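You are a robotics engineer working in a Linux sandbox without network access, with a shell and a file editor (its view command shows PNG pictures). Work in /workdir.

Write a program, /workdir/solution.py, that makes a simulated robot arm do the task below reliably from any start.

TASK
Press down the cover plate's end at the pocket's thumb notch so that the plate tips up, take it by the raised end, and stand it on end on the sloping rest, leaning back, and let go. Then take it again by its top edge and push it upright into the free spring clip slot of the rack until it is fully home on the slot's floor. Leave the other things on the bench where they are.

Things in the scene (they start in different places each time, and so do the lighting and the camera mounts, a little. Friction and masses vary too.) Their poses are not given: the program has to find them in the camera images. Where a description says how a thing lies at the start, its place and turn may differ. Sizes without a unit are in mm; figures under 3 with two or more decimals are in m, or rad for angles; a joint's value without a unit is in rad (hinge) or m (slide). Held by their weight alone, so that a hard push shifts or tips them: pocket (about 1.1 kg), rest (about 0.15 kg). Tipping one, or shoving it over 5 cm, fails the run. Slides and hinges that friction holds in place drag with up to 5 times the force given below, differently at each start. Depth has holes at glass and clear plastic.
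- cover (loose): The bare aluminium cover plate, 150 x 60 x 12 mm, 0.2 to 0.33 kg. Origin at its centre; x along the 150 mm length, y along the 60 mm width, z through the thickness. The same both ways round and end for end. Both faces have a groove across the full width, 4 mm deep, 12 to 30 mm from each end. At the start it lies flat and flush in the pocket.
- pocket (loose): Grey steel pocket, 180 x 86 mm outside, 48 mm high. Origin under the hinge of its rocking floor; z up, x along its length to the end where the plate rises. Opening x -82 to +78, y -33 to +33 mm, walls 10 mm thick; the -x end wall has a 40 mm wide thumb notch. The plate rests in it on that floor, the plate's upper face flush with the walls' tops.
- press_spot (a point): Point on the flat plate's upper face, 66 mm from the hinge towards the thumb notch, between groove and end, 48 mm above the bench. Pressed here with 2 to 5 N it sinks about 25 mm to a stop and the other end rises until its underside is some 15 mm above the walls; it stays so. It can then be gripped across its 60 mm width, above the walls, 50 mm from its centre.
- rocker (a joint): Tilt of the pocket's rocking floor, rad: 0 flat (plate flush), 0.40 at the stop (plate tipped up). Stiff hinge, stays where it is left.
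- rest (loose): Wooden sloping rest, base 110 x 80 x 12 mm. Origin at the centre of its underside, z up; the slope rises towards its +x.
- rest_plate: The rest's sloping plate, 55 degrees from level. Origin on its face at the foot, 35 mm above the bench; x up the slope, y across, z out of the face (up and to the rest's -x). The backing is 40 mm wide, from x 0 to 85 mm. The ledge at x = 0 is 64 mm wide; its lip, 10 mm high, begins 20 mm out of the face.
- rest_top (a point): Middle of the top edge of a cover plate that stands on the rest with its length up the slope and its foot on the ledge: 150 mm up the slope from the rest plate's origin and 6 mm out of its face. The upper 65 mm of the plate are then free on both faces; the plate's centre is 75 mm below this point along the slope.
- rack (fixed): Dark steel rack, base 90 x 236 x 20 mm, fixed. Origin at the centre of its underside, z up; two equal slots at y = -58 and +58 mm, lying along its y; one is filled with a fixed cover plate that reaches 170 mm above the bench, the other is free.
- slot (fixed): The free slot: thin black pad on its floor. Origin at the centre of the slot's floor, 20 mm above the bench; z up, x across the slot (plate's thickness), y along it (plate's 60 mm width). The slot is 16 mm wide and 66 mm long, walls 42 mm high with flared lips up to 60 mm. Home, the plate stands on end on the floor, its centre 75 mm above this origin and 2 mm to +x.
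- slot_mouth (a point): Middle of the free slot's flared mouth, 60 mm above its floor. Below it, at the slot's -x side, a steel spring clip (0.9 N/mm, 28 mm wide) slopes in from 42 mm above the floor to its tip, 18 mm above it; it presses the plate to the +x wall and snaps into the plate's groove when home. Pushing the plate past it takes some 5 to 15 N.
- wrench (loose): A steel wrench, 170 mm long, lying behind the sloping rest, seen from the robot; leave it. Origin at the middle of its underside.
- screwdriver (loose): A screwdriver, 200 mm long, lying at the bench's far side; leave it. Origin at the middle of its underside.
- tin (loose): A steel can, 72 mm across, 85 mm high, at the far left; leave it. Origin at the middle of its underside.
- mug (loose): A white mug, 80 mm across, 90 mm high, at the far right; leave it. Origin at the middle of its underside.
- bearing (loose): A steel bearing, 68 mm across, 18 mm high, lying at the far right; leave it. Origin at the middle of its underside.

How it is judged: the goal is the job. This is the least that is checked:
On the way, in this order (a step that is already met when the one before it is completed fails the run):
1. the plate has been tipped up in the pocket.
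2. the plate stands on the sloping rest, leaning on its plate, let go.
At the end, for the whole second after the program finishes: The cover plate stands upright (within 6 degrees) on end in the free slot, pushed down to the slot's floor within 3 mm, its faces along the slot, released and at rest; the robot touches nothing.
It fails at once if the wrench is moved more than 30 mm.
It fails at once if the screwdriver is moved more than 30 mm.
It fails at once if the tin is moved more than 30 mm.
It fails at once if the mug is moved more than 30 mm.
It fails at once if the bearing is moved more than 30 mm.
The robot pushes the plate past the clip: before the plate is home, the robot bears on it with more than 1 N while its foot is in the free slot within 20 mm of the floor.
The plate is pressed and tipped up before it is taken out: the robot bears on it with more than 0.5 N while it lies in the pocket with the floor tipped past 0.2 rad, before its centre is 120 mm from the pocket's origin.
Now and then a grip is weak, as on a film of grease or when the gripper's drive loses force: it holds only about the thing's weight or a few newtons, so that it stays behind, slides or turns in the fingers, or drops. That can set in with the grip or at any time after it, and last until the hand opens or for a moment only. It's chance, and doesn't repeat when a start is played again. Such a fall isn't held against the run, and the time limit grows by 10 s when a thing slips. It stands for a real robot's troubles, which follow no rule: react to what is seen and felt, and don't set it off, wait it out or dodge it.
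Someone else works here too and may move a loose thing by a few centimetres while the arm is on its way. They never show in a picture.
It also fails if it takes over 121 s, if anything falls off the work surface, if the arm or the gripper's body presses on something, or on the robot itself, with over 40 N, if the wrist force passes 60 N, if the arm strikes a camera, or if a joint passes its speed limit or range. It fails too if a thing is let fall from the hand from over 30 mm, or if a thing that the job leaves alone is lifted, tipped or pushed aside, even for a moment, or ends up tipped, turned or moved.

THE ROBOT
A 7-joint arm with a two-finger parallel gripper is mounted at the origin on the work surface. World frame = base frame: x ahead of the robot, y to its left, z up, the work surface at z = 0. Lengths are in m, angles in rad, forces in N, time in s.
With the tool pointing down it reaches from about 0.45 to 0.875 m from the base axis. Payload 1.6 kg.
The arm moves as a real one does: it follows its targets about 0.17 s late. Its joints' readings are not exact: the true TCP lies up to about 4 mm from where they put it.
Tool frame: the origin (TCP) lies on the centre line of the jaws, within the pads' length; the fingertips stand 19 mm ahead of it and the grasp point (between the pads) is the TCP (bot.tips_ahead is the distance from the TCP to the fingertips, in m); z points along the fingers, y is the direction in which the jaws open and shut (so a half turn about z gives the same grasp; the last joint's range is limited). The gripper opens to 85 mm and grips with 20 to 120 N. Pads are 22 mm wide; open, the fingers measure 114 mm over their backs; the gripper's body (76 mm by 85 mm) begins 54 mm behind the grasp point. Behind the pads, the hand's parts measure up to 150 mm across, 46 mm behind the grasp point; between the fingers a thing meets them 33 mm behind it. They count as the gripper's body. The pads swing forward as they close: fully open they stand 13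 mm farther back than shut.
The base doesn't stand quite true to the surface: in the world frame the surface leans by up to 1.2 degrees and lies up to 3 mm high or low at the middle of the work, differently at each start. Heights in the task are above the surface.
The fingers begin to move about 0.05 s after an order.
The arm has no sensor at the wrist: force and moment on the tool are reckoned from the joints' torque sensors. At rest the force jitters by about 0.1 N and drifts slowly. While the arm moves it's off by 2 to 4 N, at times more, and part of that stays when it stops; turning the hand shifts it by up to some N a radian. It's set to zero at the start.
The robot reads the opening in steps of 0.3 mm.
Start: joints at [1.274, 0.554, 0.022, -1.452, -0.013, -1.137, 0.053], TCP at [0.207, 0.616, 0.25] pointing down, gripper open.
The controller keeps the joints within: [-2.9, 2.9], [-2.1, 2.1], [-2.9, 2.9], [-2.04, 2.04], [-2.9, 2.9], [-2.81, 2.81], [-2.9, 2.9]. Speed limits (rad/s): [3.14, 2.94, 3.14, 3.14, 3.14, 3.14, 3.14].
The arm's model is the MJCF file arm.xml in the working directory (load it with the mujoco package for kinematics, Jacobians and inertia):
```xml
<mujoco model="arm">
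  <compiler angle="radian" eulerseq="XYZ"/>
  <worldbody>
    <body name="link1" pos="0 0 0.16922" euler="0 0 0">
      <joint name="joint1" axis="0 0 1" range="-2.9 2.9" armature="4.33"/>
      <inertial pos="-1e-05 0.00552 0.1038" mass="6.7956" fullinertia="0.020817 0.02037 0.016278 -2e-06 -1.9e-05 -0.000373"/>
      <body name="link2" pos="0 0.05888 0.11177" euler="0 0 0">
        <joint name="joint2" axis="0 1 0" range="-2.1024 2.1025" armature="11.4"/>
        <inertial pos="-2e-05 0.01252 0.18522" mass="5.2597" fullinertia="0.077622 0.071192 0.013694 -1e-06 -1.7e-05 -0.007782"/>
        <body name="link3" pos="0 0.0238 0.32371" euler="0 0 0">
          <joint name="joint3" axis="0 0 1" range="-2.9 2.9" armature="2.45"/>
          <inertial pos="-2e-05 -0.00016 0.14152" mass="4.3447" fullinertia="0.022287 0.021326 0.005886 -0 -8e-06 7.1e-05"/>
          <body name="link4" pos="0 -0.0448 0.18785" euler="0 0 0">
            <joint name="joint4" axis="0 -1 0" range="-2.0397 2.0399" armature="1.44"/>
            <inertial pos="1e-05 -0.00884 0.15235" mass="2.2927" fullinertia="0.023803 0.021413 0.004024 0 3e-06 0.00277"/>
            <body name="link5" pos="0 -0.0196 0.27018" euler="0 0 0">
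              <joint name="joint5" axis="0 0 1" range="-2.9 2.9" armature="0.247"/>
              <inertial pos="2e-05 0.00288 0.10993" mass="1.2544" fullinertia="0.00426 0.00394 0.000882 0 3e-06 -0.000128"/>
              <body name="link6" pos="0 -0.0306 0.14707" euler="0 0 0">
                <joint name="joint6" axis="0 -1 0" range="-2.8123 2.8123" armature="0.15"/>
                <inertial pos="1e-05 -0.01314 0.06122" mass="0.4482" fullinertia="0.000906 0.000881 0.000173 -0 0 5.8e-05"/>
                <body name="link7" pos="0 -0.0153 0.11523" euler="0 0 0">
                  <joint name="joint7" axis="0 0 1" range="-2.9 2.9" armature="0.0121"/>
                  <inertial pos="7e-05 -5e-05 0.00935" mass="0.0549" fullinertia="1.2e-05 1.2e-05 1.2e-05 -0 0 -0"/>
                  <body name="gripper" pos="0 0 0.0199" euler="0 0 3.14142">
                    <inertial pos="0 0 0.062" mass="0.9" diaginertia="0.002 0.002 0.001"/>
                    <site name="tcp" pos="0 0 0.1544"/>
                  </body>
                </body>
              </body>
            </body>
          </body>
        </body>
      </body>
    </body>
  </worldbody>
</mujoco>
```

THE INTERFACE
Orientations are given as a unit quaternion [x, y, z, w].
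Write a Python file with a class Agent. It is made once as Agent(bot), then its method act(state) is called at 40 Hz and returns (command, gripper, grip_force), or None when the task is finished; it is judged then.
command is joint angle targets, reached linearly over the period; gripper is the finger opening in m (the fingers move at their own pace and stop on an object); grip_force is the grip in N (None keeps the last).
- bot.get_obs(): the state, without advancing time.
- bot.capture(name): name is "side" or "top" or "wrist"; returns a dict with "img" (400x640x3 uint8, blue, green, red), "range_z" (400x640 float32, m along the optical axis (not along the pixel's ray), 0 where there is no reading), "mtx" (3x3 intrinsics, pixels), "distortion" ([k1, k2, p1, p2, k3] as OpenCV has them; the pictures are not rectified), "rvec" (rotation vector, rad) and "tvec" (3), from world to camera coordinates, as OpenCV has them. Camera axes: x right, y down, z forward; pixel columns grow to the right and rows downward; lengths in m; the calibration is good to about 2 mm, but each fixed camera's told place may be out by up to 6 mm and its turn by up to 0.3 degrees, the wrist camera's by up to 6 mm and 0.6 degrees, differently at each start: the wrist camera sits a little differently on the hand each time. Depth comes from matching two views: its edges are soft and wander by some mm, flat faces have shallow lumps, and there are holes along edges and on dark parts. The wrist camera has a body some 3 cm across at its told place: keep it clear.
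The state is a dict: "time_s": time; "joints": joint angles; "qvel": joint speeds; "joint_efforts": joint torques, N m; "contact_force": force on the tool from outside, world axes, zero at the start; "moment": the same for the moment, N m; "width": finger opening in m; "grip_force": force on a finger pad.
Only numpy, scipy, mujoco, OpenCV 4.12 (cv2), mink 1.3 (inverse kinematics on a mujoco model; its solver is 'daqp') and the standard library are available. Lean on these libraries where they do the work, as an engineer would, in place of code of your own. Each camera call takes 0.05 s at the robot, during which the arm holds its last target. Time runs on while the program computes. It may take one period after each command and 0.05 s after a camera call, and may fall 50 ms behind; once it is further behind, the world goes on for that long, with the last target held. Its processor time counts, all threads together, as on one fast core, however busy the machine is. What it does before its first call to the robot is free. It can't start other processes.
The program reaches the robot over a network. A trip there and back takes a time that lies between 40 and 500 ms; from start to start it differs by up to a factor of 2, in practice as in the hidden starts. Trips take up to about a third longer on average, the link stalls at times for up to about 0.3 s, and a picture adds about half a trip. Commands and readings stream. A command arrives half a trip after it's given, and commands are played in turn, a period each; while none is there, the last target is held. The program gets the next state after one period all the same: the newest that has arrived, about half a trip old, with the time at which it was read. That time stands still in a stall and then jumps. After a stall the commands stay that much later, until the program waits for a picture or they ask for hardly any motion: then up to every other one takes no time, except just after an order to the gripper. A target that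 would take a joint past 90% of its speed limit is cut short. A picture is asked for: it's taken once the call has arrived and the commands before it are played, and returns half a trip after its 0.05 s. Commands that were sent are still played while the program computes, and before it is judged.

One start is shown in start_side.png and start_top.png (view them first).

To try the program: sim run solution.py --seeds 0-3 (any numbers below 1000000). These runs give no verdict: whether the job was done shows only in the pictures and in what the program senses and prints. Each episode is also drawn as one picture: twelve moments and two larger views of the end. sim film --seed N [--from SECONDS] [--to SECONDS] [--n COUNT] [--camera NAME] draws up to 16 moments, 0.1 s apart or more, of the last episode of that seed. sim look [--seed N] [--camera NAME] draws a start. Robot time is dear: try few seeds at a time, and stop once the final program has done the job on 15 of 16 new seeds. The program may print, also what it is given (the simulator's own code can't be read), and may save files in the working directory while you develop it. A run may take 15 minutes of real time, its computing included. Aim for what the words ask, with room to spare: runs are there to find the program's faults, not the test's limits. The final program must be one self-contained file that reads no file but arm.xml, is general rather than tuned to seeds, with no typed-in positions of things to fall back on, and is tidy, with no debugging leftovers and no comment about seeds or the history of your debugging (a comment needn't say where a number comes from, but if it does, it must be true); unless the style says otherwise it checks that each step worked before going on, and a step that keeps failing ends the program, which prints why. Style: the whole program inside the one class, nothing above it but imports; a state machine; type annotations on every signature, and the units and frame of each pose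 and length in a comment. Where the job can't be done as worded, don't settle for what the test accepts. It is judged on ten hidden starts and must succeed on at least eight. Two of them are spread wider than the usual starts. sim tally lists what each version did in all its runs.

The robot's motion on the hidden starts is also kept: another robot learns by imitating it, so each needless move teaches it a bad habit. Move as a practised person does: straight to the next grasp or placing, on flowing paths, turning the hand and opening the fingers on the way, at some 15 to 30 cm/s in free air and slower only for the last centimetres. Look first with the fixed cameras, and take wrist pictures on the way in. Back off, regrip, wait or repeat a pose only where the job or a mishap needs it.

View /workdir/start_side.png

View /workdir/start_top.png

```bash
cd /workdir; ls -la; sim --help; sim run --help; sim look --help; sim film --help; nproc; python -V
```

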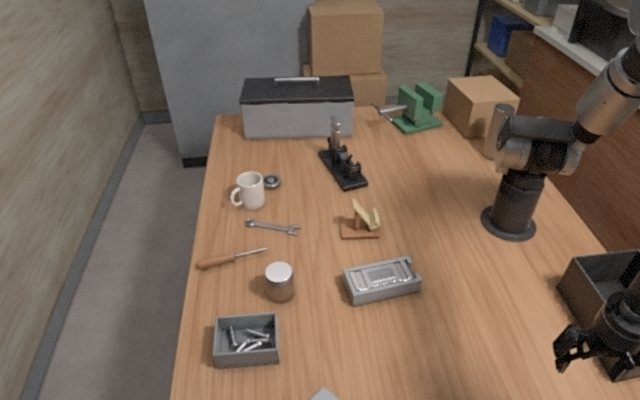

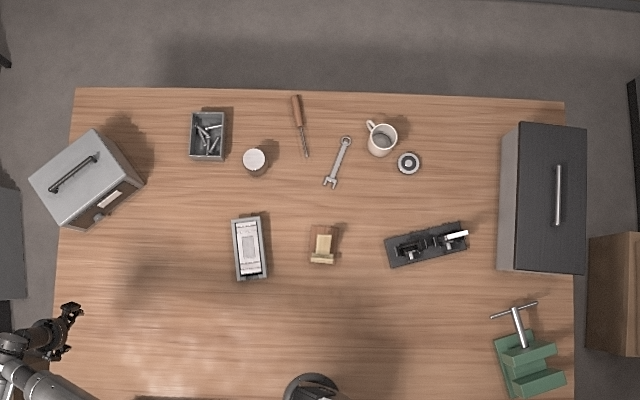

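```text
total 696
drwxr-xr-x  3 agent agent   4096 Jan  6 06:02 .
drwxr-xr-x 23 root  root    4096 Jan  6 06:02 ..
-rw-r--r--  1 agent agent   2410 Jan  1  1970 arm.xml
drwxr-xr-x  2 agent agent   4096 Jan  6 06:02 pics
-rw-r--r--  1 agent agent 348774 Jan  1  1970 start_side.png
-rw-r--r--  1 agent agent 341398 Jan  1  1970 start_top.png
usage: sim [-h] {run,look,film,tally} ...

positional arguments:
  {run,look,film,tally}

options:
  -h, --help            show this help message and exit
usage: sim run [-h] [--seeds SEEDS] [--film] program

positional arguments:
  program

options:
  -h, --help     show this help message and exit
  --seeds SEEDS
  --film
usage: sim look [-h] [--seed SEED] [--camera CAMERA]

options:
  -h, --help       show this help message and exit
  --seed SEED
  --camera CAMERA
usage: sim film [-h] [--seed SEED] [--from START] [--to STOP] [--n N]
                [--camera CAMERA]

options:
  -h, --help       show this help message and exit
  --seed SEED
  --from START
  --to STOP
  --n N
  --camera CAMERA
4
Python 3.13.15
```

```bash
cd /workdir; mkdir -p dev data; cat > dev/cap.py <<'E'
import numpy as np, pickle, time, os
class Agent:
    def __init__(s,bot):
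        s.bot=bot; s.n=0
    def act(s,st):
        if s.n==0:
            print(st, s.bot.tips_ahead, [a for a in dir(s.bot) if not a.startswith('_')])
            d={}
            for c in ['top','side','wrist']:
                d[c]=s.bot.capture(c); print(c,s.bot.get_obs()['time_s'])
            d['st']=st
            i=len([f for f in os.listdir('data') if f.startswith('s')])
            pickle.dump(d,open(f'data/s{i}.pkl','wb'))
            for c in ['top','side','wrist']: print({k:v for k,v in d[c].items() if k not in('img','range_z')})
        s.n+=1
        if s.n>2: return None
        return st['joints'],0.085,None
E
time sim run dev/cap.py --seeds 0-3; ls data pics
```

```text
seed 0: ran (3.03 s)
  peaks (forces smoothed over 0.04 s; joint_speed as a share of its limit): {'wrist_N': 0.02, 'joint_speed': 0.0}
  printed:
    {'time_s': 0.0, 'joints': array([ 1.27420157,  0.55371361,  0.02247274, -1.45252283, -0.01292285,
           -1.13657013,  0.05280395]), 'qvel': array([-0.00101885, -0.00043826, -0.00072687, -0.00018753,  0.00024361,
            0.00198224,  0.00062385]), 'joint_efforts': array([-8.64260008e-02, -4.60536696e+01, -1.75720415e+00,  1.25478506e+01,
           -5.34759850e-01, -4.23146356e-02,  5.63894522e-03]), 'contact_force': array([0., 0., 0.]), 'moment': array([-0.00380163, -0.00245903, -0.00571825]), 'grip_force': 0.0, 'width': 0.085514} 0.019 ['IKError', 'capture', 'get_obs', 'tips_ahead']
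    top 0.3583
    side 0.8583
    wrist 1.3667
    {'mtx': array([[518.55701121,   0.        , 320.14877058],
           [  0.        , 518.55701121, 202.17837393],
           [  0.        ,   0.        ,   1.        ]]), 'distortion': array([-0.12335535,  0.        ,  0.        ,  0.        ,  0.        ]), 'rvec': array([ 2.13904259, -2.1175886 ,  0.16825526]), 'tvec': array([-0.00388223,  0.58635536,  1.47099844])}
    {'mtx': array([[425.48919677,   0.        , 318.98122888],
           [  0.        , 425.48919677, 210.72570802],
           [  0.        ,   0.        ,   1.        ]]), 'distortion': array([-0.10952606,  0.        ,  0.        ,  0.        ,  0.        ]), 'rvec': array([ 0.10101063,  2.84868319, -1.25431561]), 'tvec': array([0.57729392, 0.05860718, 1.2671683 ])}
    {'mtx': array([[294.30137677,   0.        , 322.23640771],
           [  0.        , 294.30137677, 203.58377548],
           [  0.        ,   0.        ,   1.        ]]), 'distortion': array([-0.0445111,  0.       ,  0.       ,  0.       ,  0.       ]), 'rvec': array([-2.84132521,  0.46602474,  0.06263163]), 'tvec': array([-0.01157044,  0.59297999,  0.54868324])}
seed 1: ran (3.79 s)
  peaks (forces smoothed over 0.04 s; joint_speed as a share of its limit): {'wrist_N': 0.03, 'joint_speed': 0.0}
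  printed:
    {'time_s': 0.0, 'joints': array([ 1.27423351,  0.55437574,  0.02246957, -1.45253342, -0.01291848,
           -1.13656742,  0.05279901]), 'qvel': array([-0.00100858, -0.00020463,  0.0012764 ,  0.00126142,  0.00024262,
           -0.00069574,  0.00082706]), 'joint_efforts': array([-1.02554157e+00, -4.09728555e+01, -1.87879150e+00,  1.26761734e+01,
           -5.55318887e-01, -1.02422587e-02,  5.55491550e-03]), 'contact_force': array([0., 0., 0.]), 'moment': array([ 0.00564283, -0.01291053,  0.00381971]), 'grip_force': 0.0, 'width': 0.085514} 0.019 ['IKError', 'capture', 'get_obs', 'tips_ahead']
    top 0.5083
    side 1.2417
    wrist 1.9833
    {'mtx': array([[518.55701121,   0.        , 320.14877058],
           [  0.        , 518.55701121, 202.17837393],
           [  0.        ,   0.        ,   1.        ]]), 'distortion': array([-0.12335535,  0.        ,  0.        ,  0.        ,  0.        ]), 'rvec': array([ 2.16639459, -2.13155174,  0.19106934]), 'tvec': array([-0.01465184,  0.59038727,  1.45721394])}
    {'mtx': array([[425.48919677,   0.        , 318.98122888],
           [  0.        , 425.48919677, 210.72570802],
           [  0.        ,   0.        ,   1.        ]]), 'distortion': array([-0.10952606,  0.        ,  0.        ,  0.        ,  0.        ]), 'rvec': array([ 0.14313546,  2.8044215 , -1.27246165]), 'tvec': array([0.55785492, 0.05896707, 1.28407602])}
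    {'mtx': array([[294.30137677,   0.        , 322.23640771],
           [  0.        , 294.30137677, 203.58377548],
           [  0.        ,   0.        ,   1.        ]]), 'distortion': array([-0.0445111,  0.       ,  0.       ,  0.       ,  0.       ]), 'rvec': array([-2.84067185,  0.46587936,  0.06274855]), 'tvec': array([-0.01157753,  0.5927926 ,  0.54863448])}
seed 2: ran (3.23 s)
  peaks (forces smoothed over 0.04 s; joint_speed as a share of its limit): {'wrist_N': 0.02, 'joint_speed': 0.0}
  printed:
    {'time_s': 0.0, 'joints': array([ 1.27420035,  0.55371553,  0.0224694 , -1.45252059, -0.01292607,
           -1.13656084,  0.05280072]), 'qvel': array([ 0.00075196,  0.00034478,  0.00046284, -0.00074117,  0.00037893,
            0.00020438,  0.00019834]), 'joint_efforts': array([ 6.66939170e-02, -4.61965433e+01, -1.73065739e+00,  1.25175678e+01,
           -5.26784986e-01, -4.89202216e-02, -9.74270285e-04]), 'contact_force': array([0., 0., 0.]), 'moment': array([ 0.00142113,  0.00741411, -0.004038  ]), 'grip_force': 0.0, 'width': 0.085514} 0.019 ['IKError', 'capture', 'get_obs', 'tips_ahead']
    top 0.4
    side 0.9667
    wrist 1.525
    {'mtx': array([[518.55701121,   0.        , 320.14877058],
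           [  0.        , 518.55701121, 202.17837393],
           [  0.        ,   0.        ,   1.        ]]), 'distortion': array([-0.12335535,  0.        ,  0.        ,  0.        ,  0.        ]), 'rvec': array([ 2.11259923, -2.11448704,  0.14224703]), 'tvec': array([0.02993217, 0.58004021, 1.4490164 ])}
    {'mtx': array([[425.48919677,   0.        , 318.98122888],
           [  0.        , 425.48919677, 210.72570802],
           [  0.        ,   0.        ,   1.        ]]), 'distortion': array([-0.10952606,  0.        ,  0.        ,  0.        ,  0.        ]), 'rvec': array([ 0.08253875,  2.84112632, -1.25460137]), 'tvec': array([0.57158318, 0.06826251, 1.27457963])}
    {'mtx': array([[294.30137677,   0.        , 322.23640771],
           [  0.        , 294.30137677, 203.58377548],
           [  0.        ,   0.        ,   1.        ]]), 'distortion': array([-0.0445111,  0.       ,  0.       ,  0.       ,  0.       ]), 'rvec': array([-2.84132738,  0.46603651,  0.06263058]), 'tvec': array([-0.0115769 ,  0.59298893,  0.54867745])}
seed 3: ran (3.31 s)
  peaks (forces smoothed over 0.04 s; joint_speed as a share of its limit): {'wrist_N': 0.03, 'joint_speed': 0.0}
  printed:
    {'time_s': 0.0, 'joints': array([ 1.27416461,  0.55438581,  0.02245601, -1.45252112, -0.01292434,
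           -1.13656364,  0.05280135]), 'qvel': array([ 1.12151508e-04,  6.03041633e-04,  4.52147631e-05, -2.56220410e-04,
           -4.77967202e-04, -6.70096327e-04,  2.49493075e-04]), 'joint_efforts': array([ 7.90126194e-01, -4.16354850e+01, -1.45323014e+00,  1.25265039e+01,
           -4.94920542e-01, -4.07675950e-02,  6.81662996e-03]), 'contact_force': array([0., 0., 0.]), 'moment': array([-0.00375555, -0.00522089, -0.00798365]), 'grip_force': 0.0, 'width': 0.085514} 0.019 ['IKError', 'capture', 'get_obs', 'tips_ahead']
    top 0.4167
    side 1.0
    wrist 1.6
    {'mtx': array([[518.55701121,   0.        , 320.14877058],
           [  0.        , 518.55701121, 202.17837393],
           [  0.        ,   0.        ,   1.        ]]), 'distortion': array([-0.12335535,  0.        ,  0.        ,  0.        ,  0.        ]), 'rvec': array([ 2.15132759, -2.12072502,  0.15805684]), 'tvec': array([-0.01229454,  0.56364151,  1.48522812])}
    {'mtx': array([[425.48919677,   0.        , 318.98122888],
           [  0.        , 425.48919677, 210.72570802],
           [  0.        ,   0.        ,   1.        ]]), 'distortion': array([-0.10952606,  0.        ,  0.        ,  0.        ,  0.        ]), 'rvec': array([ 0.14248995,  2.84837853, -1.24838544]), 'tvec': array([0.56144442, 0.01861839, 1.27494484])}
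    {'mtx': array([[294.30137677,   0.        , 322.23640771],
           [  0.        , 294.30137677, 203.58377548],
           [  0.        ,   0.        ,   1.        ]]), 'distortion': array([-0.0445111,  0.       ,  0.       ,  0.       ,  0.       ]), 'rvec': array([-2.84065823,  0.46599196,  0.06274119]), 'tvec': array([-0.01158327,  0.59280112,  0.54863237])}
seed 0 drawn, picture: /workdir/pics/film_4_0.png
seed 1 drawn, picture: /workdir/pics/film_4_1.png
seed 2 drawn, picture: /workdir/pics/film_4_2.png
seed 3 drawn, picture: /workdir/pics/film_4_3.png
4 run
data:
s0.pkl
s1.pkl
s2.pkl
s3.pkl

pics:
film_4_0.png
film_4_1.png
film_4_2.png
film_4_3.png

real	0m21.020s
user	0m0.059s
sys	0m0.020s
```

```bash
cd /workdir; cat > dev/util.py <<'E'
import numpy as np, cv2, pickle, mujoco
from scipy.spatial.transform import Rotation as Rot
def cloud(c):
    h,w=c['range_z'].shape
    uv=np.stack(np.meshgrid(np.arange(w),np.arange(h)),-1).reshape(-1,1,2).astype(np.float32)
    n=cv2.undistortPoints(uv,c['mtx'],c['distortion']).reshape(h,w,2)
    z=c['range_z']; P=np.dstack([n*z[...,None],z])
    R=cv2.Rodrigues(c['rvec'])[0]
    return (P-c['tvec'])@R, z>0
def campose(c):
    R=cv2.Rodrigues(c['rvec'])[0]; return R.T,-R.T@c['tvec']
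m=mujoco.MjModel.from_xml_path('/workdir/arm.xml'); d=mujoco.MjData(m)
def fk(q):
    d.qpos[:]=q; mujoco.mj_kinematics(m,d); return d.site_xmat[0].reshape(3,3).copy(),d.site_xpos[0].copy()
E
cat > dev/v1.py <<'E'
from util import *
np.set_printoptions(precision=4,suppress=True)
rows=[]
for i in range(4):
    D=pickle.load(open(f'data/s{i}.pkl','rb'))
    c=D['top'];P,ok=cloud(c)
    print(campose(c)[1],campose(D['side'])[1])
    R,p=fk(D['st']['joints']);Rc,pc=campose(D['wrist']);print(R.T@Rc,R.T@(pc-p))
    h=cv2.applyColorMap(np.clip((P[...,2]+.02)/.12*255,0,255).astype(np.uint8),cv2.COLORMAP_TURBO);h[~ok]=0
    a=np.hstack([c['img'][180:310,190:500],h[180:310,190:500]])
    rows.append(cv2.resize(a,None,fx=3,fy=3,interpolation=cv2.INTER_NEAREST))
print(R,p)
cv2.imwrite('pics/a.png',np.vstack(rows))
c=D['side'];P,ok=cloud(c)
h=cv2.applyColorMap(np.clip((P[...,2]+.02)/.12*255,0,255).astype(np.uint8),cv2.COLORMAP_TURBO);h[~ok]=0
a=cv2.resize(np.hstack([c['img'][100:330,260:470],h[100:330,260:470]]),None,fx=4,fy=4,interpolation=cv2.INTER_CUBIC)
c=D['wrist'];P,ok=cloud(c)
h=cv2.applyColorMap(np.clip((P[...,2]+.02)/.12*255,0,255).astype(np.uint8),cv2.COLORMAP_TURBO);h[~ok]=0
b=np.zeros((400,1680,3),np.uint8);b[:,:1280]=np.hstack([c['img'],h])
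cv2.imwrite('pics/b.png',np.vstack([a,b]))
E
python dev/v1.py
```

View /workdir/pics/a.png

View /workdir/pics/b.png

```text
[ 0.3312 -0.0158  1.5485] [0.6378 0.8523 0.8995]
[[-0.0005 -0.9653 -0.2611]
 [ 1.     -0.0004 -0.0004]
 [ 0.0003 -0.2611  0.9653]] [ 0.0664  0.012  -0.1243]
[ 0.3258 -0.0191  1.5548] [0.6374 0.8677 0.8842]
[[-0.0005 -0.9653 -0.2611]
 [ 1.     -0.0004 -0.0004]
 [ 0.0003 -0.2611  0.9653]] [ 0.0664  0.012  -0.1243]
[ 0.3224 -0.0278  1.5272] [0.6358 0.8582 0.9029]
[[-0.0005 -0.9653 -0.2611]
 [ 1.     -0.0004 -0.0004]
 [ 0.0003 -0.2611  0.9653]] [ 0.0664  0.012  -0.1243]
[0.3553 0.0237 1.5315] [0.6686 0.8607 0.8807]
[[-0.0005 -0.9653 -0.2611]
 [ 1.     -0.0004 -0.0004]
 [ 0.0003 -0.2611  0.9653]] [ 0.0664  0.012  -0.1243]
[[ 0.319   0.9478 -0.0006]
 [ 0.9478 -0.319  -0.0016]
 [-0.0017 -0.     -1.    ]] [0.2072 0.6156 0.2494]
```

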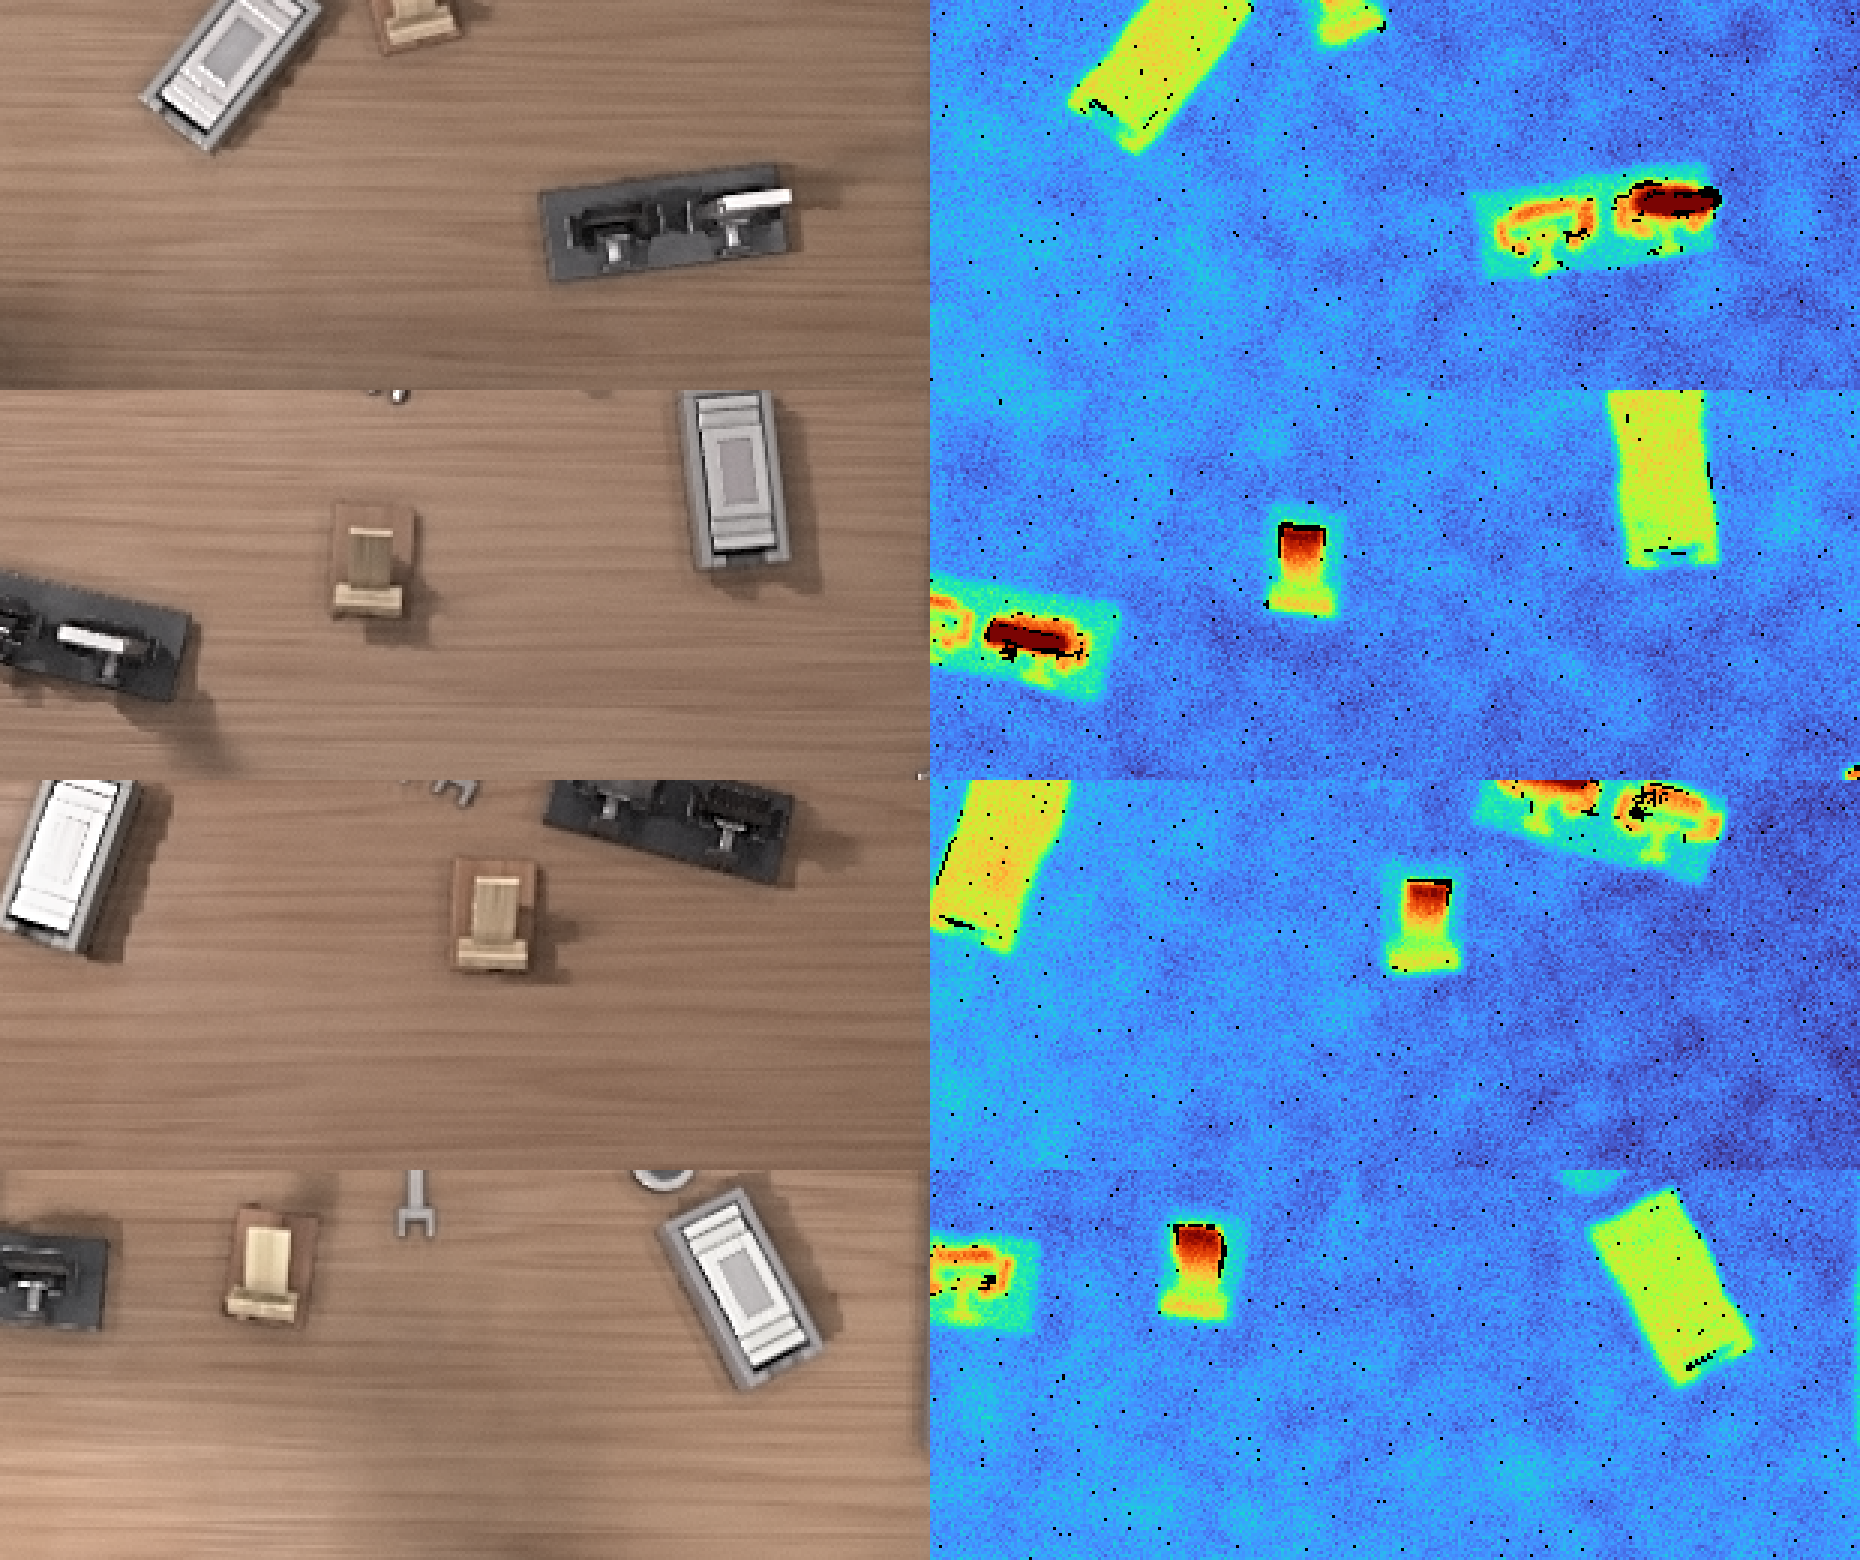

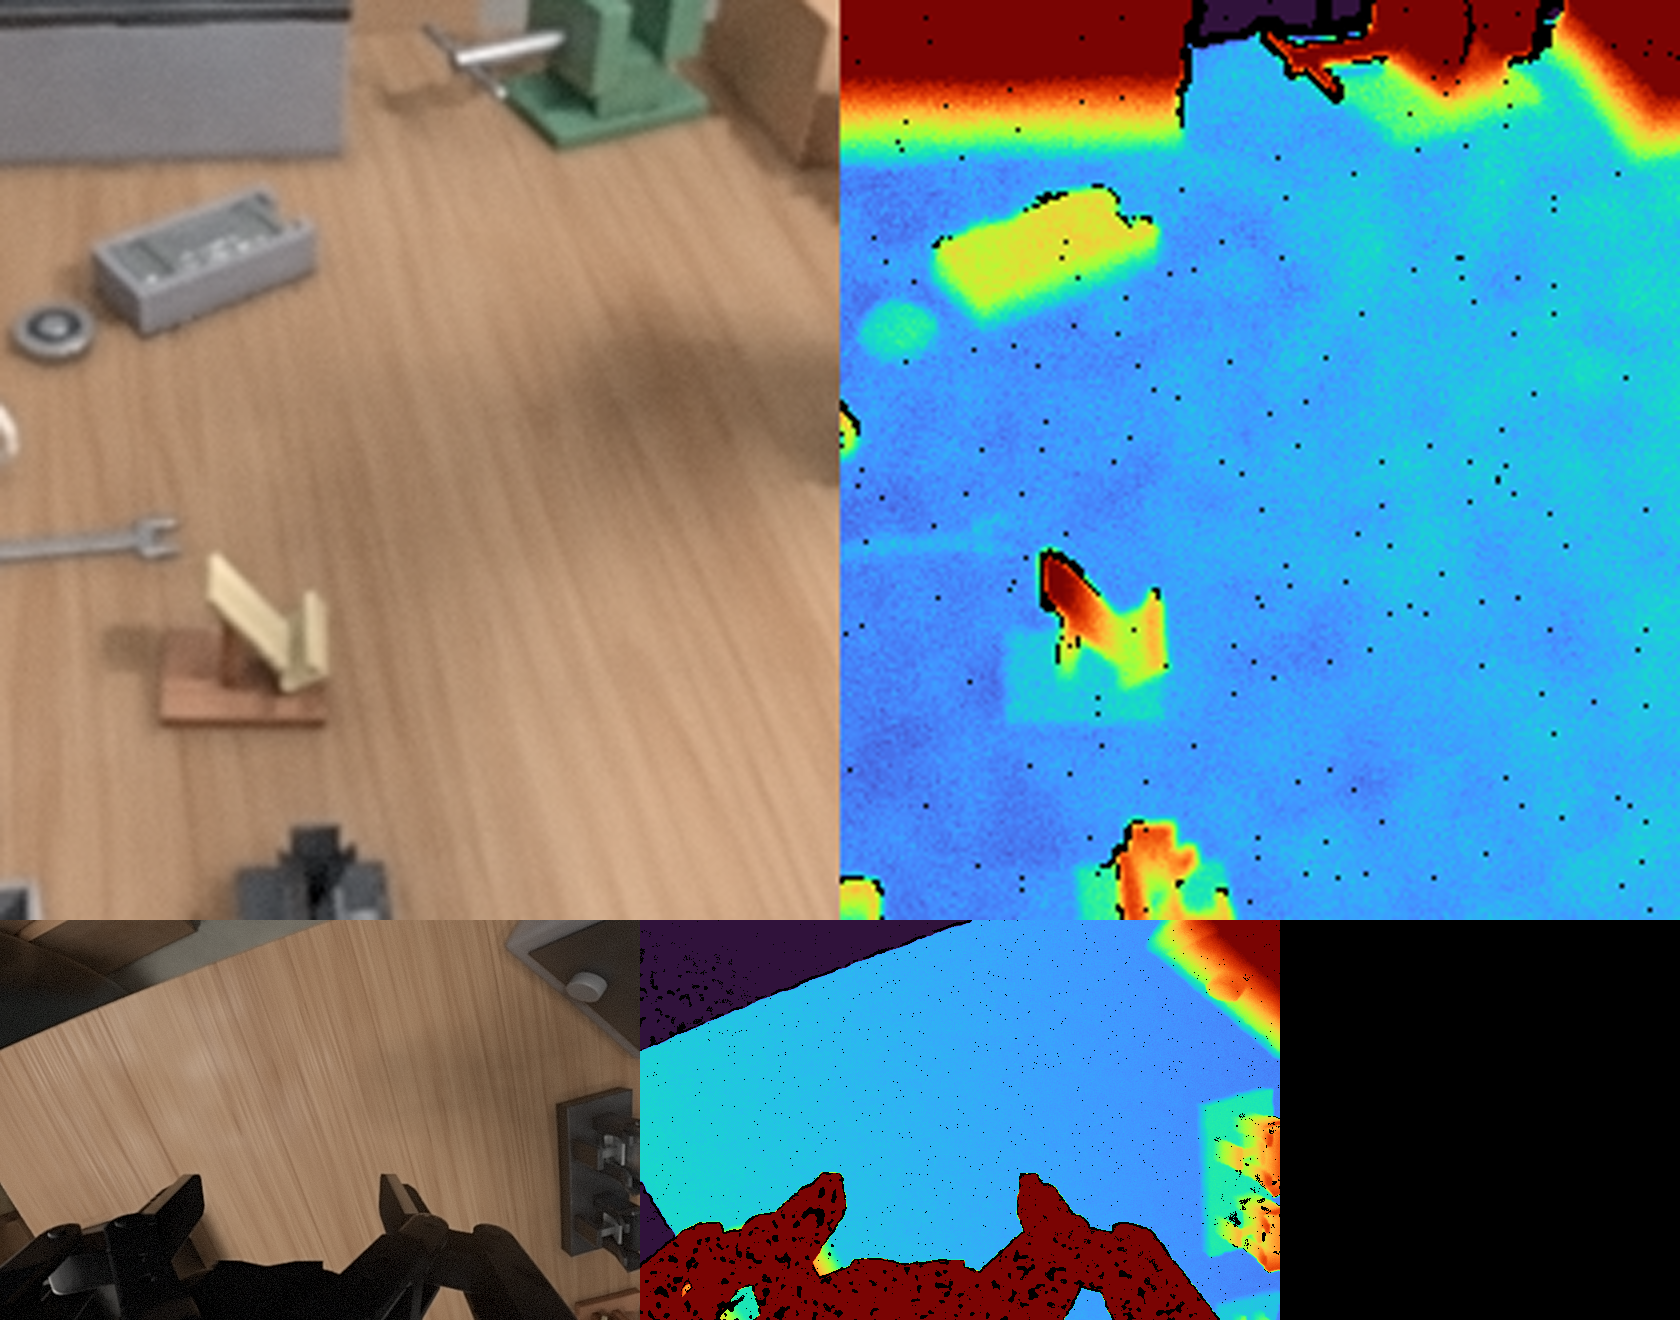

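```bash
cd /workdir; for s in 4 5 6 7 8 9 10 11 12 13 14 15; do sim look --seed $s --camera top; done; ls pics
```

```text
picture: /workdir/pics/look_1.png
picture: /workdir/pics/look_2.png
picture: /workdir/pics/look_3.png
picture: /workdir/pics/look_4.png
picture: /workdir/pics/look_5.png
picture: /workdir/pics/look_6.png
picture: /workdir/pics/look_7.png
picture: /workdir/pics/look_8.png
picture: /workdir/pics/look_9.png
picture: /workdir/pics/look_10.png
picture: /workdir/pics/look_11.png
picture: /workdir/pics/look_12.png
a.png
b.png
film_4_0.png
film_4_1.png
film_4_2.png
film_4_3.png
look_1.png
look_10.png
look_11.png
look_12.png
look_2.png
look_3.png
look_4.png
look_5.png
look_6.png
look_7.png
look_8.png
look_9.png
```

```bash
cd /workdir; python -c "
import cv2,numpy as np
I=[cv2.imread(f'pics/look_{i}.png') for i in range(1,13)];print(I[0].shape)
I=[cv2.resize(i,(640,400)) for i in I]
cv2.imwrite('pics/a.png',np.vstack([np.hstack(I[k:k+3]) for k in range(0,12,3)]))"
```

View /workdir/pics/a.png

```text
(400, 640, 3)
```

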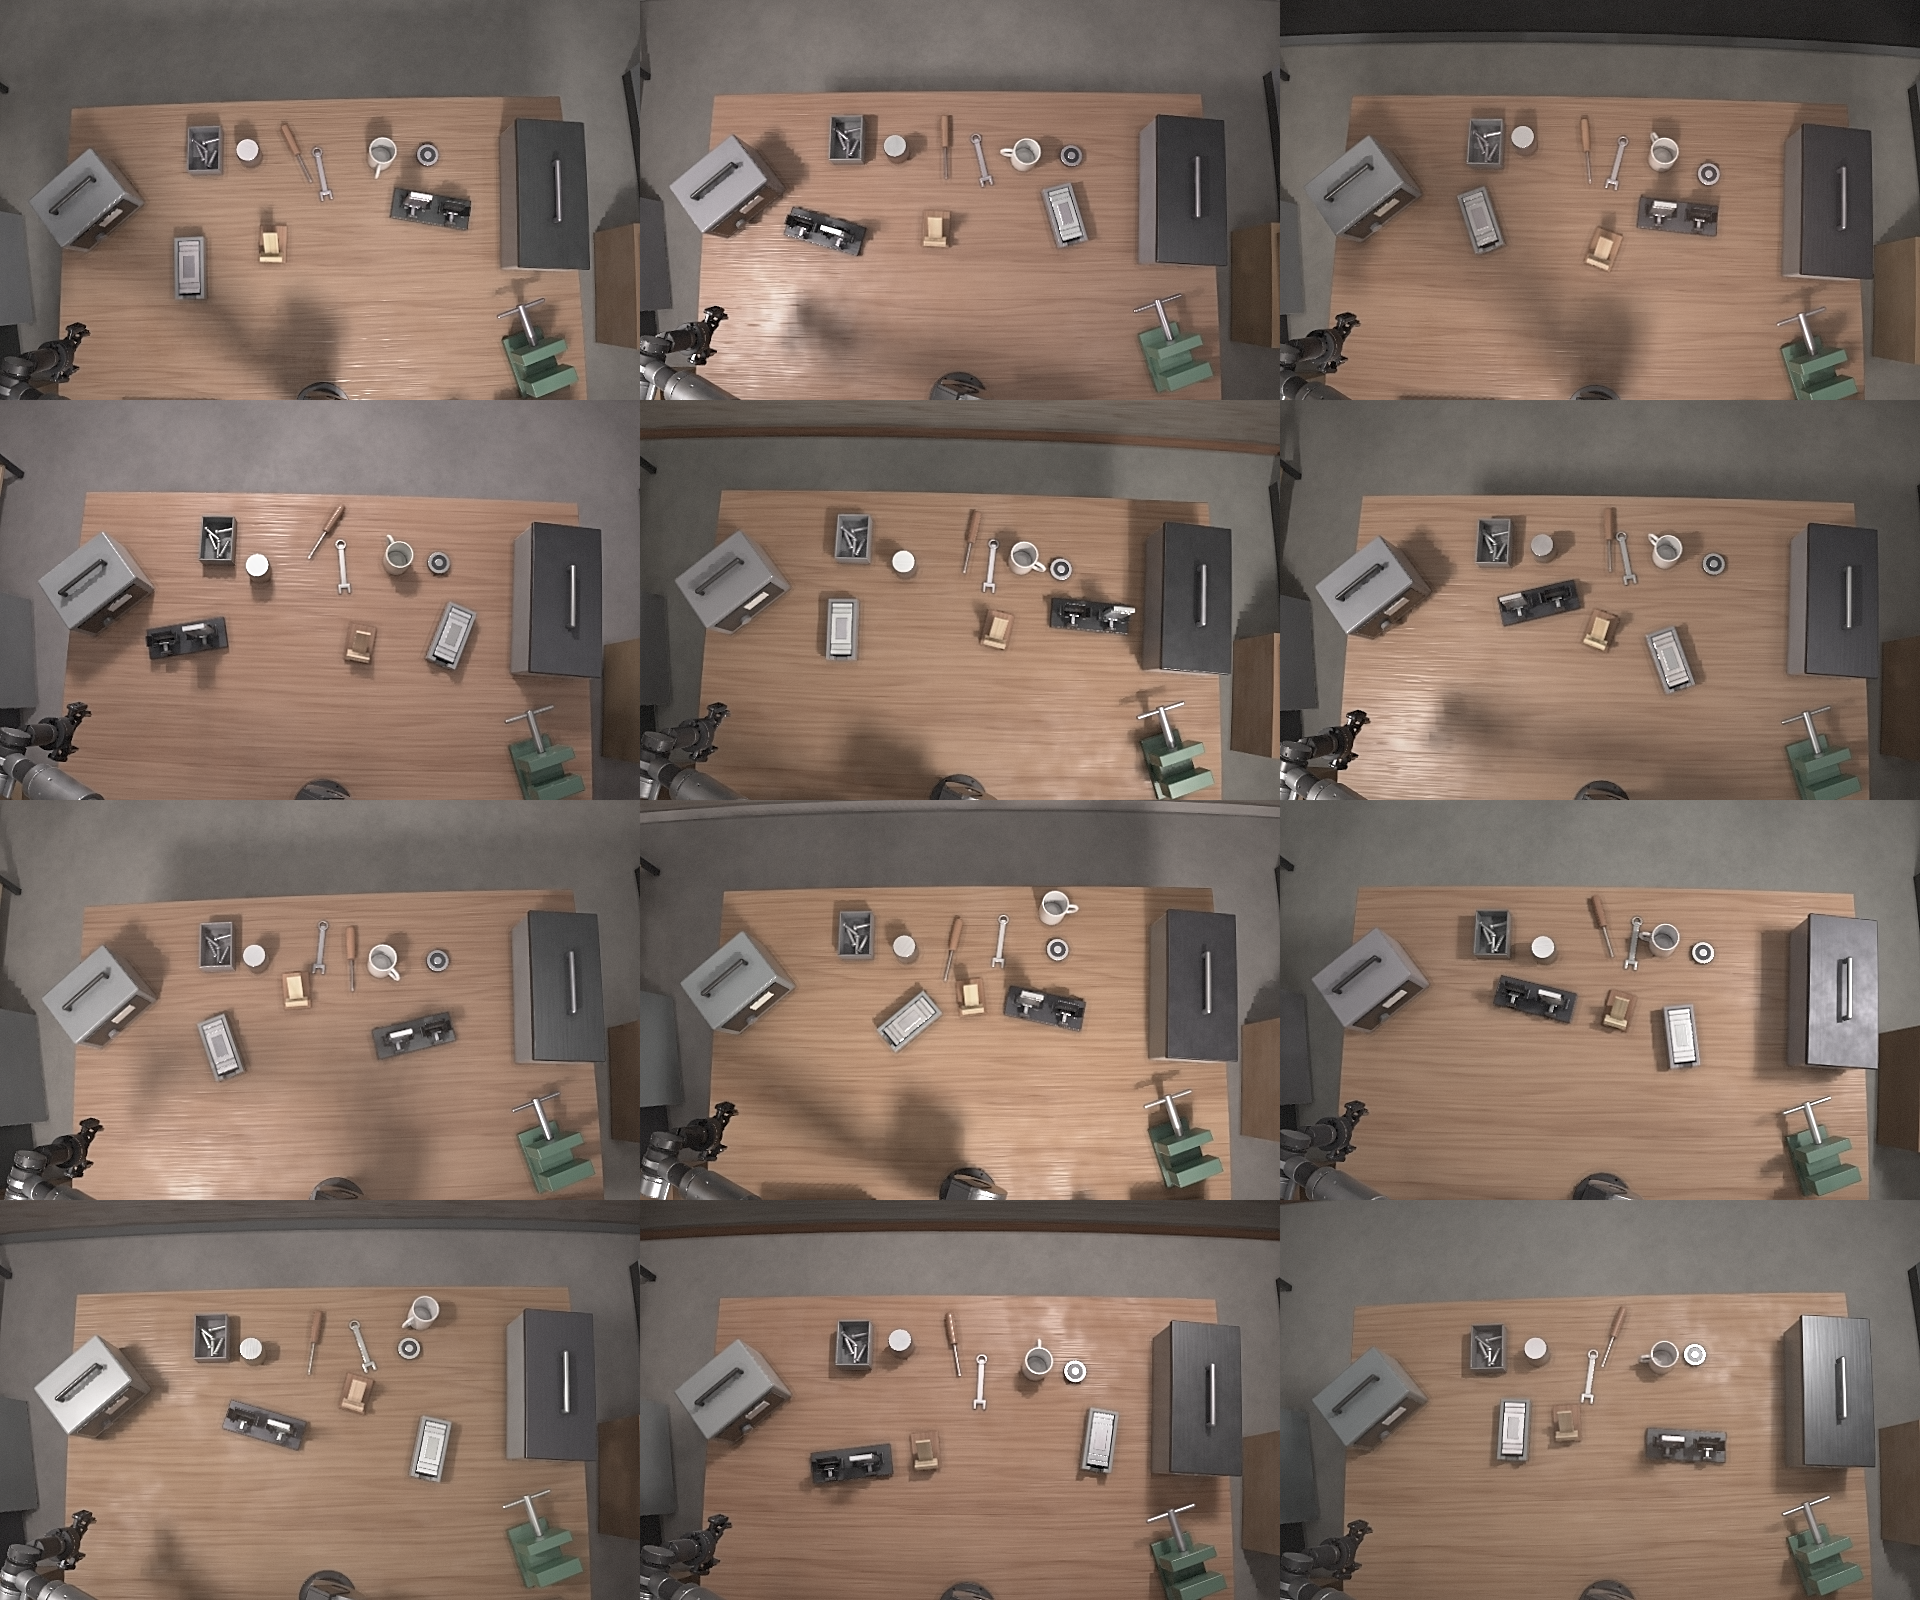

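```bash
cd /workdir; cat > dev/v2.py <<'E'
from util import *
from scipy import ndimage as ni
np.set_printoptions(precision=4,suppress=True)
for i in range(4):
    D=pickle.load(open(f'data/s{i}.pkl','rb'))
    for cam in ['top','side']:
        P,ok=cloud(D[cam]); s=ok&(P[...,0]>.25)&(P[...,0]<.9)&(abs(P[...,1])<.5)&(abs(P[...,2])<.02)
        Q=P[s]
        for t in (.01,.004,.004):
            c=np.linalg.lstsq(np.c_[Q[:,:2],np.ones(len(Q))],Q[:,2],rcond=None)[0]; r=Q[:,2]-Q[:,:2]@c[:2]-c[2]; Q=Q[abs(r)<t]
        print(i,cam,c,r.std())
        if cam=='side':continue
        H=P[...,2]-P[...,:2]@c[:2]-c[2]
        L,n=ni.label(ok&(H>.008)&(P[...,0]>.2)&(P[...,0]<1.1))
        for k in range(1,n+1):
            q=P[L==k]
            if len(q)>300: r=cv2.minAreaRect(q[:,:2].astype(np.float32)); print('  ',len(q),np.array(r[0]),np.array(r[1]),round(r[2]),np.percentile(H[L==k],[50,99]))
E
python dev/v2.py
```

```text
0 top [-0.0022  0.0106  0.0031] 0.0021728751939482406
   1559 [0.7895 0.35  ] [0.1713 0.1286] 1 [0.0242 0.0528]
   674 [ 0.796 -0.149] [0.09   0.1298] 70 [0.0391 0.0775]
   12959 [ 0.6221 -0.6971] [0.2848 0.5003] 87 [0.169  0.2005]
   6829 [0.6293 0.708 ] [0.2682 0.2902] 47 [0.1687 0.2027]
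   600 [0.7213 0.2266] [0.0861 0.0842] 21 [0.0788 0.0927]
   364 [ 0.7413 -0.3034] [0.0688 0.066 ] 6 [0.0165 0.0266]
   841 [ 0.6708 -0.0144] [0.1181 0.0838] 15 [0.0366 0.1002]
   2067 [0.6042 0.1647] [0.1072 0.2067] 53 [0.0428 0.0535]
   2334 [ 0.4419 -0.2746] [0.1016 0.2522] 10 [0.0275 0.1633]
   742 [ 0.2496 -0.6039] [0.1061 0.1773] 6 [0.0702 0.1066]
   1487 [0.2412 0.6177] [0.0852 0.0799] 86 [0.4195 0.5611]
0 side [-0.0049  0.0112  0.0015] 0.001872179414688264
1 top [ 0.0185  0.0026 -0.0076] 0.002167680638067183
   1607 [0.7883 0.3392] [0.1248 0.1705] 90 [0.0235 0.052 ]
   12913 [ 0.6246 -0.6948] [0.2783 0.5049] 87 [0.1691 0.1986]
   623 [0.7928 0.1626] [0.1019 0.0773] 28 [0.0755 0.091 ]
   6750 [0.6269 0.7072] [0.2703 0.2936] 45 [0.1669 0.2025]
   633 [ 0.7344 -0.1565] [0.1394 0.0874] 19 [0.0419 0.0767]
   382 [ 0.7248 -0.2929] [0.0672 0.0705] 61 [0.0176 0.0272]
   2009 [ 0.5557 -0.3483] [0.1935 0.11  ] 4 [0.0433 0.0545]
   852 [0.4652 0.013 ] [0.117  0.0837] 1 [0.0345 0.099 ]
   2428 [0.3924 0.323 ] [0.2534 0.1024] 78 [0.0274 0.1586]
   710 [ 0.2529 -0.5995] [0.1735 0.1045] 90 [0.0726 0.1058]
   1404 [0.2411 0.686 ] [0.2404 0.0799] 89 [0.4384 0.5736]
1 side [ 0.0209  0.0002 -0.0119] 0.0018979377996918637
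2 top [ 0.0046  0.0153 -0.0017] 0.0021492850325313425
   1619 [0.7943 0.3488] [0.1727 0.1197] 1 [0.0238 0.0541]
   13447 [ 0.6176 -0.6779] [0.2527 0.4763] 87 [0.1686 0.2036]
   841 [ 0.7739 -0.2262] [0.1084 0.1275] 81 [0.0397 0.0779]
   6879 [0.637  0.7036] [0.2607 0.28  ] 36 [0.1674 0.2033]
   669 [0.7478 0.1728] [0.0884 0.0925] 72 [0.0782 0.0916]
   392 [ 0.7495 -0.3441] [0.0725 0.0707] 70 [0.0177 0.0262]
   2466 [ 0.6225 -0.246 ] [0.251  0.1167] 74 [0.0297 0.1628]
   2146 [0.5861 0.3615] [0.1257 0.1979] 70 [0.0434 0.0549]
   923 [ 0.5163 -0.0688] [0.0846 0.1163] 88 [0.0352 0.0977]
   729 [ 0.2411 -0.6051] [0.112  0.1883] 16 [0.0744 0.1071]
   1704 [0.2423 0.6758] [0.1971 0.083 ] 89 [0.4212 0.5626]
2 side [ 0.0074  0.0138 -0.0077] 0.0018830312607379458
3 top [-0.0156  0.0037  0.0095] 0.002157787760909586
   1549 [0.7856 0.3551] [0.1724 0.1199] 1 [0.0236 0.0526]
   707 [0.7892 0.2166] [0.1078 0.0838] 9 [0.0728 0.0882]
   12992 [ 0.6224 -0.6704] [0.261  0.4894] 88 [0.1678 0.2005]
   624 [ 0.7732 -0.1376] [0.0823 0.1275] 57 [0.0443 0.0764]
   7146 [0.6267 0.7251] [0.2737 0.29  ] 44 [0.1671 0.202 ]
   414 [ 0.6818 -0.2762] [0.0691 0.0738] 3 [0.0161 0.0246]
   2090 [ 0.5522 -0.3569] [0.1919 0.1103] 29 [0.043  0.0535]
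   903 [0.5641 0.1136] [0.0866 0.1147] 83 [0.0363 0.0988]
   2431 [0.5486 0.4057] [0.2715 0.1005] 88 [0.0275 0.1587]
   684 [ 0.242  -0.5952] [0.1061 0.1777] 13 [0.073  0.1035]
   1357 [0.2357 0.6217] [0.0733 0.0834] 2 [0.4057 0.557 ]
3 side [-0.019  -0.0022  0.0138] 0.0018854588030724011
```

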